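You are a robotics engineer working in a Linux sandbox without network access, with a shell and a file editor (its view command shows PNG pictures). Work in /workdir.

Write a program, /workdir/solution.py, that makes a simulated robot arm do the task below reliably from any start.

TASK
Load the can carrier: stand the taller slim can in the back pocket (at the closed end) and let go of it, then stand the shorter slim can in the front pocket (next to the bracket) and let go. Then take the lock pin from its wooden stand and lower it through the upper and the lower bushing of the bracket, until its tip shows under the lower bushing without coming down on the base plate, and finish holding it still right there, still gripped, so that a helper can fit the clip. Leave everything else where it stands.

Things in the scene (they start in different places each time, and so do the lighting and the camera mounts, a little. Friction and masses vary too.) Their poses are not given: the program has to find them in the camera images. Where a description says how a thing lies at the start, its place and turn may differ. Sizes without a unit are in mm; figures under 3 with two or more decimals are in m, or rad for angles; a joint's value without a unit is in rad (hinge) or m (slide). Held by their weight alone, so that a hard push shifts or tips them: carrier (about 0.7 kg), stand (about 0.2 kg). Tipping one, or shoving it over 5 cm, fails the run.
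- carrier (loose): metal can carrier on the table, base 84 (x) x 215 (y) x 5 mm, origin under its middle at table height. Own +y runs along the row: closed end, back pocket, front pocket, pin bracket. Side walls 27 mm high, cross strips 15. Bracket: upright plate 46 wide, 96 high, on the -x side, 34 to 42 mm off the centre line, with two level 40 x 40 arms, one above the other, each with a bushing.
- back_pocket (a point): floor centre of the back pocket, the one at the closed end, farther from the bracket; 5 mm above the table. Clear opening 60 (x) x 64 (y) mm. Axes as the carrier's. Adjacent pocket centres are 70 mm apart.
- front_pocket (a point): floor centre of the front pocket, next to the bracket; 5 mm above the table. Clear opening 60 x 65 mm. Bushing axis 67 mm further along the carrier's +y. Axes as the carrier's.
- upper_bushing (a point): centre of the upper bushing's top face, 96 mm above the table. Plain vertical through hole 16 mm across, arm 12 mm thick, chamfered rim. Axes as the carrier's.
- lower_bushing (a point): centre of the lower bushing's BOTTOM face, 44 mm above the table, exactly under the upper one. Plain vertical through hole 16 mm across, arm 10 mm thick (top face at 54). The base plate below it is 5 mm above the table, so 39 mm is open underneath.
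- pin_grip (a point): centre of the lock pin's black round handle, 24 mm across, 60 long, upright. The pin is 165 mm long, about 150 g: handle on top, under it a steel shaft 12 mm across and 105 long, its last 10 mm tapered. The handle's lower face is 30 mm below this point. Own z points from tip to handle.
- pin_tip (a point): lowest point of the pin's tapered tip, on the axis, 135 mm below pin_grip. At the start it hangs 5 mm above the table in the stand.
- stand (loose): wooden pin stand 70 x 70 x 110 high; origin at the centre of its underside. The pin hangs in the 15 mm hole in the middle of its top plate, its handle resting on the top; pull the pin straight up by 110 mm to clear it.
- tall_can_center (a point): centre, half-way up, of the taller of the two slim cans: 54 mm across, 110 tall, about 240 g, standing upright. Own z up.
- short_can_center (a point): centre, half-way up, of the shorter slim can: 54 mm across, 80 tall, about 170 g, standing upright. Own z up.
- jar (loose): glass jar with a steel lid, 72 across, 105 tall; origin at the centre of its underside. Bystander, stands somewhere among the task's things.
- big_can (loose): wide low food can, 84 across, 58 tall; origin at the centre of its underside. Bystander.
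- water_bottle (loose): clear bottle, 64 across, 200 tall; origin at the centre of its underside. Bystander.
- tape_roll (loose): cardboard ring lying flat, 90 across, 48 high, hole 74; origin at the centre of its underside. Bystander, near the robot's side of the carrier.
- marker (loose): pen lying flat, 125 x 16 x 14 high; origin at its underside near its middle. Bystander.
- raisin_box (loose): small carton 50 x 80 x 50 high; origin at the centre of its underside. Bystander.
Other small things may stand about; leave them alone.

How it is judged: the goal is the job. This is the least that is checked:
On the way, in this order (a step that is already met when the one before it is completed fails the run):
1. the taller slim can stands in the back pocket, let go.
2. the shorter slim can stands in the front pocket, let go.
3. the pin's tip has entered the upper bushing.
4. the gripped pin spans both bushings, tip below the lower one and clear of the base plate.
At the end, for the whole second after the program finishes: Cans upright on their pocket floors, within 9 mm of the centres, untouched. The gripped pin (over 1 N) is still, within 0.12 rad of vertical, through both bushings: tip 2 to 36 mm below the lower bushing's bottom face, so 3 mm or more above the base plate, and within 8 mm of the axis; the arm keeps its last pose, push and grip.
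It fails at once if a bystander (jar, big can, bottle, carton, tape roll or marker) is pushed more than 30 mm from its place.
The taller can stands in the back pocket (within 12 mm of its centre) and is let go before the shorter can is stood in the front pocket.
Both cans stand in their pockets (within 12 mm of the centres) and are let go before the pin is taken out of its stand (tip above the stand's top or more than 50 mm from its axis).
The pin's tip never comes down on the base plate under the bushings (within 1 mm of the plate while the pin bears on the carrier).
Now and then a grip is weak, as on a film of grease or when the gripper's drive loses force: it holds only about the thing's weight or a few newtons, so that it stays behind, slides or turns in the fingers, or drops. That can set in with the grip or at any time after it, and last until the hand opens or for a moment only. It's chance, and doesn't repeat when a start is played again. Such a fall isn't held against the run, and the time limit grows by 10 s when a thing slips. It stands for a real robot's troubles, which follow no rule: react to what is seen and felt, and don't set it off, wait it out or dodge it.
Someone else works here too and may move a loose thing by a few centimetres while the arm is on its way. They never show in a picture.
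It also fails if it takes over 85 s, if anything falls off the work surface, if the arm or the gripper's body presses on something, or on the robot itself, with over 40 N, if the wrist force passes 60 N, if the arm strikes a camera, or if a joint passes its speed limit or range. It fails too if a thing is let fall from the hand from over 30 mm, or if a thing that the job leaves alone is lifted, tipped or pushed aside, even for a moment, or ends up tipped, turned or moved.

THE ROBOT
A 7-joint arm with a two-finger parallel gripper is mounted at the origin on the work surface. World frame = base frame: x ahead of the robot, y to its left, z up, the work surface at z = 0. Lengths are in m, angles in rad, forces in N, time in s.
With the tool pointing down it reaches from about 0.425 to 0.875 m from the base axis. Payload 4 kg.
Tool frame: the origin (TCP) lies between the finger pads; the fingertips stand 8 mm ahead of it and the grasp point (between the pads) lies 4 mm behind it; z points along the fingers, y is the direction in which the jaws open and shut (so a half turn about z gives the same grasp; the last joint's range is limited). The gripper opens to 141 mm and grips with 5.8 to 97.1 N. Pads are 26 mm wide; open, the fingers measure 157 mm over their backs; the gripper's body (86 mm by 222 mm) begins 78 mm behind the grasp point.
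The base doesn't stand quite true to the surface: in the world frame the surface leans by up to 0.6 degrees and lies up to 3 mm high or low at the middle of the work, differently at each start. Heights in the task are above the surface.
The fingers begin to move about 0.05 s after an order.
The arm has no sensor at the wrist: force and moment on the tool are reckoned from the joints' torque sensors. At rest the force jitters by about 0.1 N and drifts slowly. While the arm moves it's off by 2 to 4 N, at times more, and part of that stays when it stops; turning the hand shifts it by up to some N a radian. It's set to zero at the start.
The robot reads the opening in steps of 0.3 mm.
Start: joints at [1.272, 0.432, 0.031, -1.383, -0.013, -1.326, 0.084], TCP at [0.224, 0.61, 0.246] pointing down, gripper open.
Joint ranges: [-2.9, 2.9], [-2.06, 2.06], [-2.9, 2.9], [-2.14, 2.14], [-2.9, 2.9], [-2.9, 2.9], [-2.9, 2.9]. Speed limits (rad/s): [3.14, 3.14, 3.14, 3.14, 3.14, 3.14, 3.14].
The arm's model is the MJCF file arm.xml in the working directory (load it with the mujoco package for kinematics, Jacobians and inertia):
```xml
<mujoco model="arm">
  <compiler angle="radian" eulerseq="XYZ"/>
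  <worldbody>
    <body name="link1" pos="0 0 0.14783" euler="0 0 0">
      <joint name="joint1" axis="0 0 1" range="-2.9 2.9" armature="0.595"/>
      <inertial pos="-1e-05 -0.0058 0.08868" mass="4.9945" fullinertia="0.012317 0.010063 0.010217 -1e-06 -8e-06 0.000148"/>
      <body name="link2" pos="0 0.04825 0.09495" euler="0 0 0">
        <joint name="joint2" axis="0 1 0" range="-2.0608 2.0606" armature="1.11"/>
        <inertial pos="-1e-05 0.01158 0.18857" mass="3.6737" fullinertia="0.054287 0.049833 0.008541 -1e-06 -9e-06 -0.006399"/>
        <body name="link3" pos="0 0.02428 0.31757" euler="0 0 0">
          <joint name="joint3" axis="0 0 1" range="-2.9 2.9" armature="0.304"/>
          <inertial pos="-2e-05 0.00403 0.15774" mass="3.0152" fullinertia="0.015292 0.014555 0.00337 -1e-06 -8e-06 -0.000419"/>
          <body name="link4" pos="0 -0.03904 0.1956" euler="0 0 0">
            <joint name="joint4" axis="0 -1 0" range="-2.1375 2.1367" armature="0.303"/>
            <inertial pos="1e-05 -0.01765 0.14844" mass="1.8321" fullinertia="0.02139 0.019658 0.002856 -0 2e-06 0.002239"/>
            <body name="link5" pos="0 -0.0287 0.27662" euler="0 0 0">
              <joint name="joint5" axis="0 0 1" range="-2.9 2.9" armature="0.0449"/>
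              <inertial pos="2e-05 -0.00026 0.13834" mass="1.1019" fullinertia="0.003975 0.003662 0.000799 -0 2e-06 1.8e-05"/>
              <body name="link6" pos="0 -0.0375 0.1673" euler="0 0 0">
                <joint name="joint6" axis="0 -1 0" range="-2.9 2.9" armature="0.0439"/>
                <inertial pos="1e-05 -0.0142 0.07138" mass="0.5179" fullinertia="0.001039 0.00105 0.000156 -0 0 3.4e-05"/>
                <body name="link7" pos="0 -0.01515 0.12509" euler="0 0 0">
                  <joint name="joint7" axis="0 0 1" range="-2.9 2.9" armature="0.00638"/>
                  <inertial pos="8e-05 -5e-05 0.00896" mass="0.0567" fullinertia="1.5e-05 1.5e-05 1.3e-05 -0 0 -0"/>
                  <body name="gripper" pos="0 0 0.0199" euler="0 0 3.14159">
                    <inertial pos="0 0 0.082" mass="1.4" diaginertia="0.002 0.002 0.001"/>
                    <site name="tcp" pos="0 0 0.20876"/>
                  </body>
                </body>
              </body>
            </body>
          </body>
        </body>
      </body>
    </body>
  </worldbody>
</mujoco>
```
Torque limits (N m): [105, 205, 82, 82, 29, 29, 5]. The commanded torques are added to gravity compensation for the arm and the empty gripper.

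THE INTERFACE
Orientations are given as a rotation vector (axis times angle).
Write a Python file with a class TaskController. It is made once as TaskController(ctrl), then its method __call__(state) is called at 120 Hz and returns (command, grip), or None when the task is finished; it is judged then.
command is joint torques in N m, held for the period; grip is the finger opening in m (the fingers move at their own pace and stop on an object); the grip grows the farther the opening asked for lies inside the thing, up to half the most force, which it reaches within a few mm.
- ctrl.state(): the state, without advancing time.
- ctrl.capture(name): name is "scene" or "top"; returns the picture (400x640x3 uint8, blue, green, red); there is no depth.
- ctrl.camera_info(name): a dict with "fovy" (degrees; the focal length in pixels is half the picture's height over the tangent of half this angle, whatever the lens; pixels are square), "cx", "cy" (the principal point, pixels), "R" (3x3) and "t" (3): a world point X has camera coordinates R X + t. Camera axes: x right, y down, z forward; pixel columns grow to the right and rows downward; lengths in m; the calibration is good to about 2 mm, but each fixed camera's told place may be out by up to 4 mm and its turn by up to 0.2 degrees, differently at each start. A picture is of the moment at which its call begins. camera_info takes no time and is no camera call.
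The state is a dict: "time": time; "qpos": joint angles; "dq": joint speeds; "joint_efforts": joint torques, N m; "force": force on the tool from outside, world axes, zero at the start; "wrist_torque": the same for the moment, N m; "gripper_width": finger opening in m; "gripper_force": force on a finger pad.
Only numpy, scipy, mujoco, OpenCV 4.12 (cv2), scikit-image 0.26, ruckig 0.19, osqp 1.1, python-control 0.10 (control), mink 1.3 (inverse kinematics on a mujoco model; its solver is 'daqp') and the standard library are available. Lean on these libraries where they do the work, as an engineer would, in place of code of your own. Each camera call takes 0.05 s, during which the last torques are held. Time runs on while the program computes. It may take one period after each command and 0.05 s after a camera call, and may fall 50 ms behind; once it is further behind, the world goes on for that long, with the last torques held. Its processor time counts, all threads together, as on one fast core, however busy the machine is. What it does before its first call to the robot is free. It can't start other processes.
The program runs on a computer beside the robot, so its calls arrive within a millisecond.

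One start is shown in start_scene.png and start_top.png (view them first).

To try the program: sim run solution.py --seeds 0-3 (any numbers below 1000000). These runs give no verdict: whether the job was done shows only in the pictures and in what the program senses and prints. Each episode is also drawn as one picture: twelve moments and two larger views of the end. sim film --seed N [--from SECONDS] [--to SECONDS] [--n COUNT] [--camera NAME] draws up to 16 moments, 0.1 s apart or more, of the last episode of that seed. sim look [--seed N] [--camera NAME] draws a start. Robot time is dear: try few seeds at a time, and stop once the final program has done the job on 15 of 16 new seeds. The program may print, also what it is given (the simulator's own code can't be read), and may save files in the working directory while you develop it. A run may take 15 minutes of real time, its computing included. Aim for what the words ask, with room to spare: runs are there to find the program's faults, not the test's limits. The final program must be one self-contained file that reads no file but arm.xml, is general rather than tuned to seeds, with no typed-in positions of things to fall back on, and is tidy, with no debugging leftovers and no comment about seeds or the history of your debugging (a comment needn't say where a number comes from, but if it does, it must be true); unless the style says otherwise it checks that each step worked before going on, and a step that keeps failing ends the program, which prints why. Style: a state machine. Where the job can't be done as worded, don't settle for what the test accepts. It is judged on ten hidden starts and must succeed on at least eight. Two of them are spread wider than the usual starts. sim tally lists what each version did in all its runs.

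View /workdir/start_scene.png

View /workdir/start_top.png

```bash
cd /workdir; ls -la; sim --help; sim run --help; sim look --help; sim film --help; nproc; python -V
```

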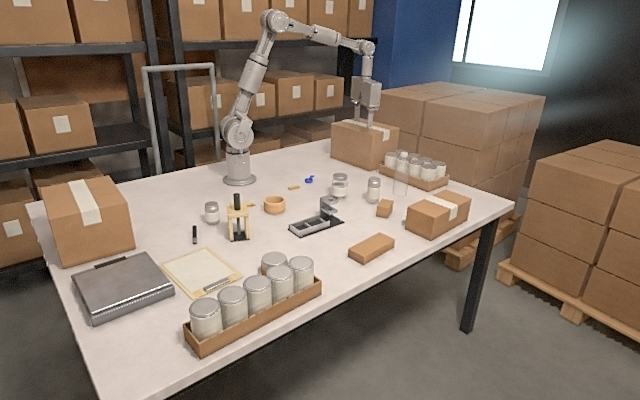

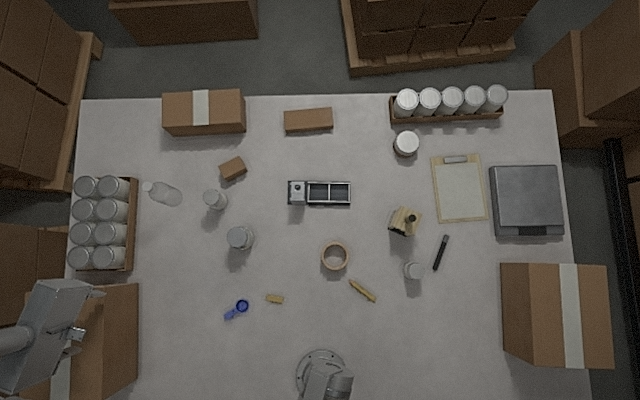

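```text
total 752
drwxr-xr-x  3 agent agent   4096 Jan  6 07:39 .
drwxr-xr-x 23 root  root    4096 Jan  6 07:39 ..
-rw-r--r--  1 agent agent   2415 Jan  1  1970 arm.xml
drwxr-xr-x  2 agent agent   4096 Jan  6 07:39 pics
-rw-r--r--  1 agent agent 376535 Jan  1  1970 start_scene.png
-rw-r--r--  1 agent agent 373501 Jan  1  1970 start_top.png
usage: sim [-h] {run,look,film,tally} ...

positional arguments:
  {run,look,film,tally}

options:
  -h, --help            show this help message and exit
usage: sim run [-h] [--seeds SEEDS] [--film] program

positional arguments:
  program

options:
  -h, --help     show this help message and exit
  --seeds SEEDS
  --film
usage: sim look [-h] [--seed SEED] [--camera CAMERA]

options:
  -h, --help       show this help message and exit
  --seed SEED
  --camera CAMERA
usage: sim film [-h] [--seed SEED] [--from START] [--to STOP] [--n N]
                [--camera CAMERA]

options:
  -h, --help       show this help message and exit
  --seed SEED
  --from START
  --to STOP
  --n N
  --camera CAMERA
4
Python 3.13.15
```

```bash
cd /workdir; mkdir -p data; cat > grab.py <<'E'
import numpy as np, pickle, time, os, glob
class TaskController:
    def __init__(s, ctrl):
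        s.c=ctrl
        d={'st':ctrl.state()}
        for n in ('top','scene'):
            d[n+'_info']=ctrl.camera_info(n)
            d[n]=[ctrl.capture(n) for i in range(4)]
        d['st2']=ctrl.state()
        k=len(glob.glob('data/g*.pkl'))
        pickle.dump(d,open('data/g%02d_%d.pkl'%(k,os.getpid()),'wb'))
        print(k,os.getpid(),d['top_info'],d['scene_info'],d['st'],d['st2']['time'])
    def __call__(s,st): return None
E
time sim run grab.py --seeds 0-1; ls data pics
```

```text
seed 0: ran (1.7 s)
  peaks (forces smoothed over 0.04 s; joint_speed as a share of its limit): {'wrist_N': 1.68, 'joint_speed': 0.01}
  printed:
    1 949 {'fovy': 56.96623191755487, 'cx': 321.12902691727766, 'cy': 199.12759232795187, 'R': array([[-0.00588441, -0.99997619, -0.00360565],
           [-0.985532  ,  0.00641011, -0.16936822],
           [ 0.1693873 ,  0.00255686, -0.98554625]]), 't': array([-0.01949343,  0.56423497,  1.15417269])} {'fovy': 52.91894723986665, 'cx': 313.2127900455712, 'cy': 200.8088478055838, 'R': array([[ 0.62470686,  0.78082842,  0.00695075],
           [ 0.34463581, -0.26771875, -0.89975153],
           [-0.70069072,  0.56447643, -0.43634718]]), 't': array([-0.33475784, -0.09611136,  1.96065917])} {'time': 0.0, 'qpos': array([ 1.27073944,  0.43771399,  0.03422795, -1.38830783, -0.0098803 ,
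           -1.32356644,  0.08579667]), 'dq': array([-2.49851285e-03, -1.03266272e-03, -2.05966473e-03, -8.53359911e-05,
            1.18001287e-03,  3.82868058e-03,  3.84170014e-04]), 'joint_efforts': array([-5.18575559e-02, -3.39446331e+01, -2.11516433e+00,  1.46810443e+01,
           -1.15743101e+00, -1.28128854e-01,  3.77759935e-03]), 'force': array([0., 0., 0.]), 'wrist_torque': array([-0.00206259, -0.00133416, -0.00310246]), 'gripper_force': 0.0, 'gripper_width': 0.14042000000000002} 0.4
seed 1: ran (1.7 s)
  peaks (forces smoothed over 0.04 s; joint_speed as a share of its limit): {'wrist_N': 2.05, 'joint_speed': 0.01}
  printed:
    0 950 {'fovy': 56.96623191755487, 'cx': 321.12902691727766, 'cy': 199.12759232795187, 'R': array([[-0.01996659, -0.99979805, -0.00228065],
           [-0.98530521,  0.02006408, -0.16962041],
           [ 0.16963191, -0.0011396 , -0.98550683]]), 't': array([0.00126984, 0.56333118, 1.1759771 ])} {'fovy': 52.91894723986665, 'cx': 313.2127900455712, 'cy': 200.8088478055838, 'R': array([[ 0.63465887,  0.77278918,  0.00223549],
           [ 0.31980239, -0.26000447, -0.91111147],
           [-0.70351585,  0.57895989, -0.41215397]]), 't': array([-0.34573546, -0.08642284,  1.95711034])} {'time': 0.0, 'qpos': array([ 1.27291305,  0.43769372,  0.03413493, -1.38838635, -0.00988014,
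           -1.32350061,  0.0860217 ]), 'dq': array([-0.00213529, -0.00011116,  0.00267825,  0.00205976,  0.00149103,
            0.00194416,  0.00108646]), 'joint_efforts': array([-3.91652690e-01, -3.37162102e+01, -2.12831347e+00,  1.47184520e+01,
           -1.16670226e+00, -1.14518541e-01,  3.63572705e-03]), 'force': array([0., 0., 0.]), 'wrist_torque': array([ 0.00306153, -0.00700465,  0.0020724 ]), 'gripper_force': 0.0, 'gripper_width': 0.14042000000000002} 0.4
2 run
data:
g00_950.pkl
g01_949.pkl

pics:

real	0m3.964s
user	0m0.033s
sys	0m0.004s
```

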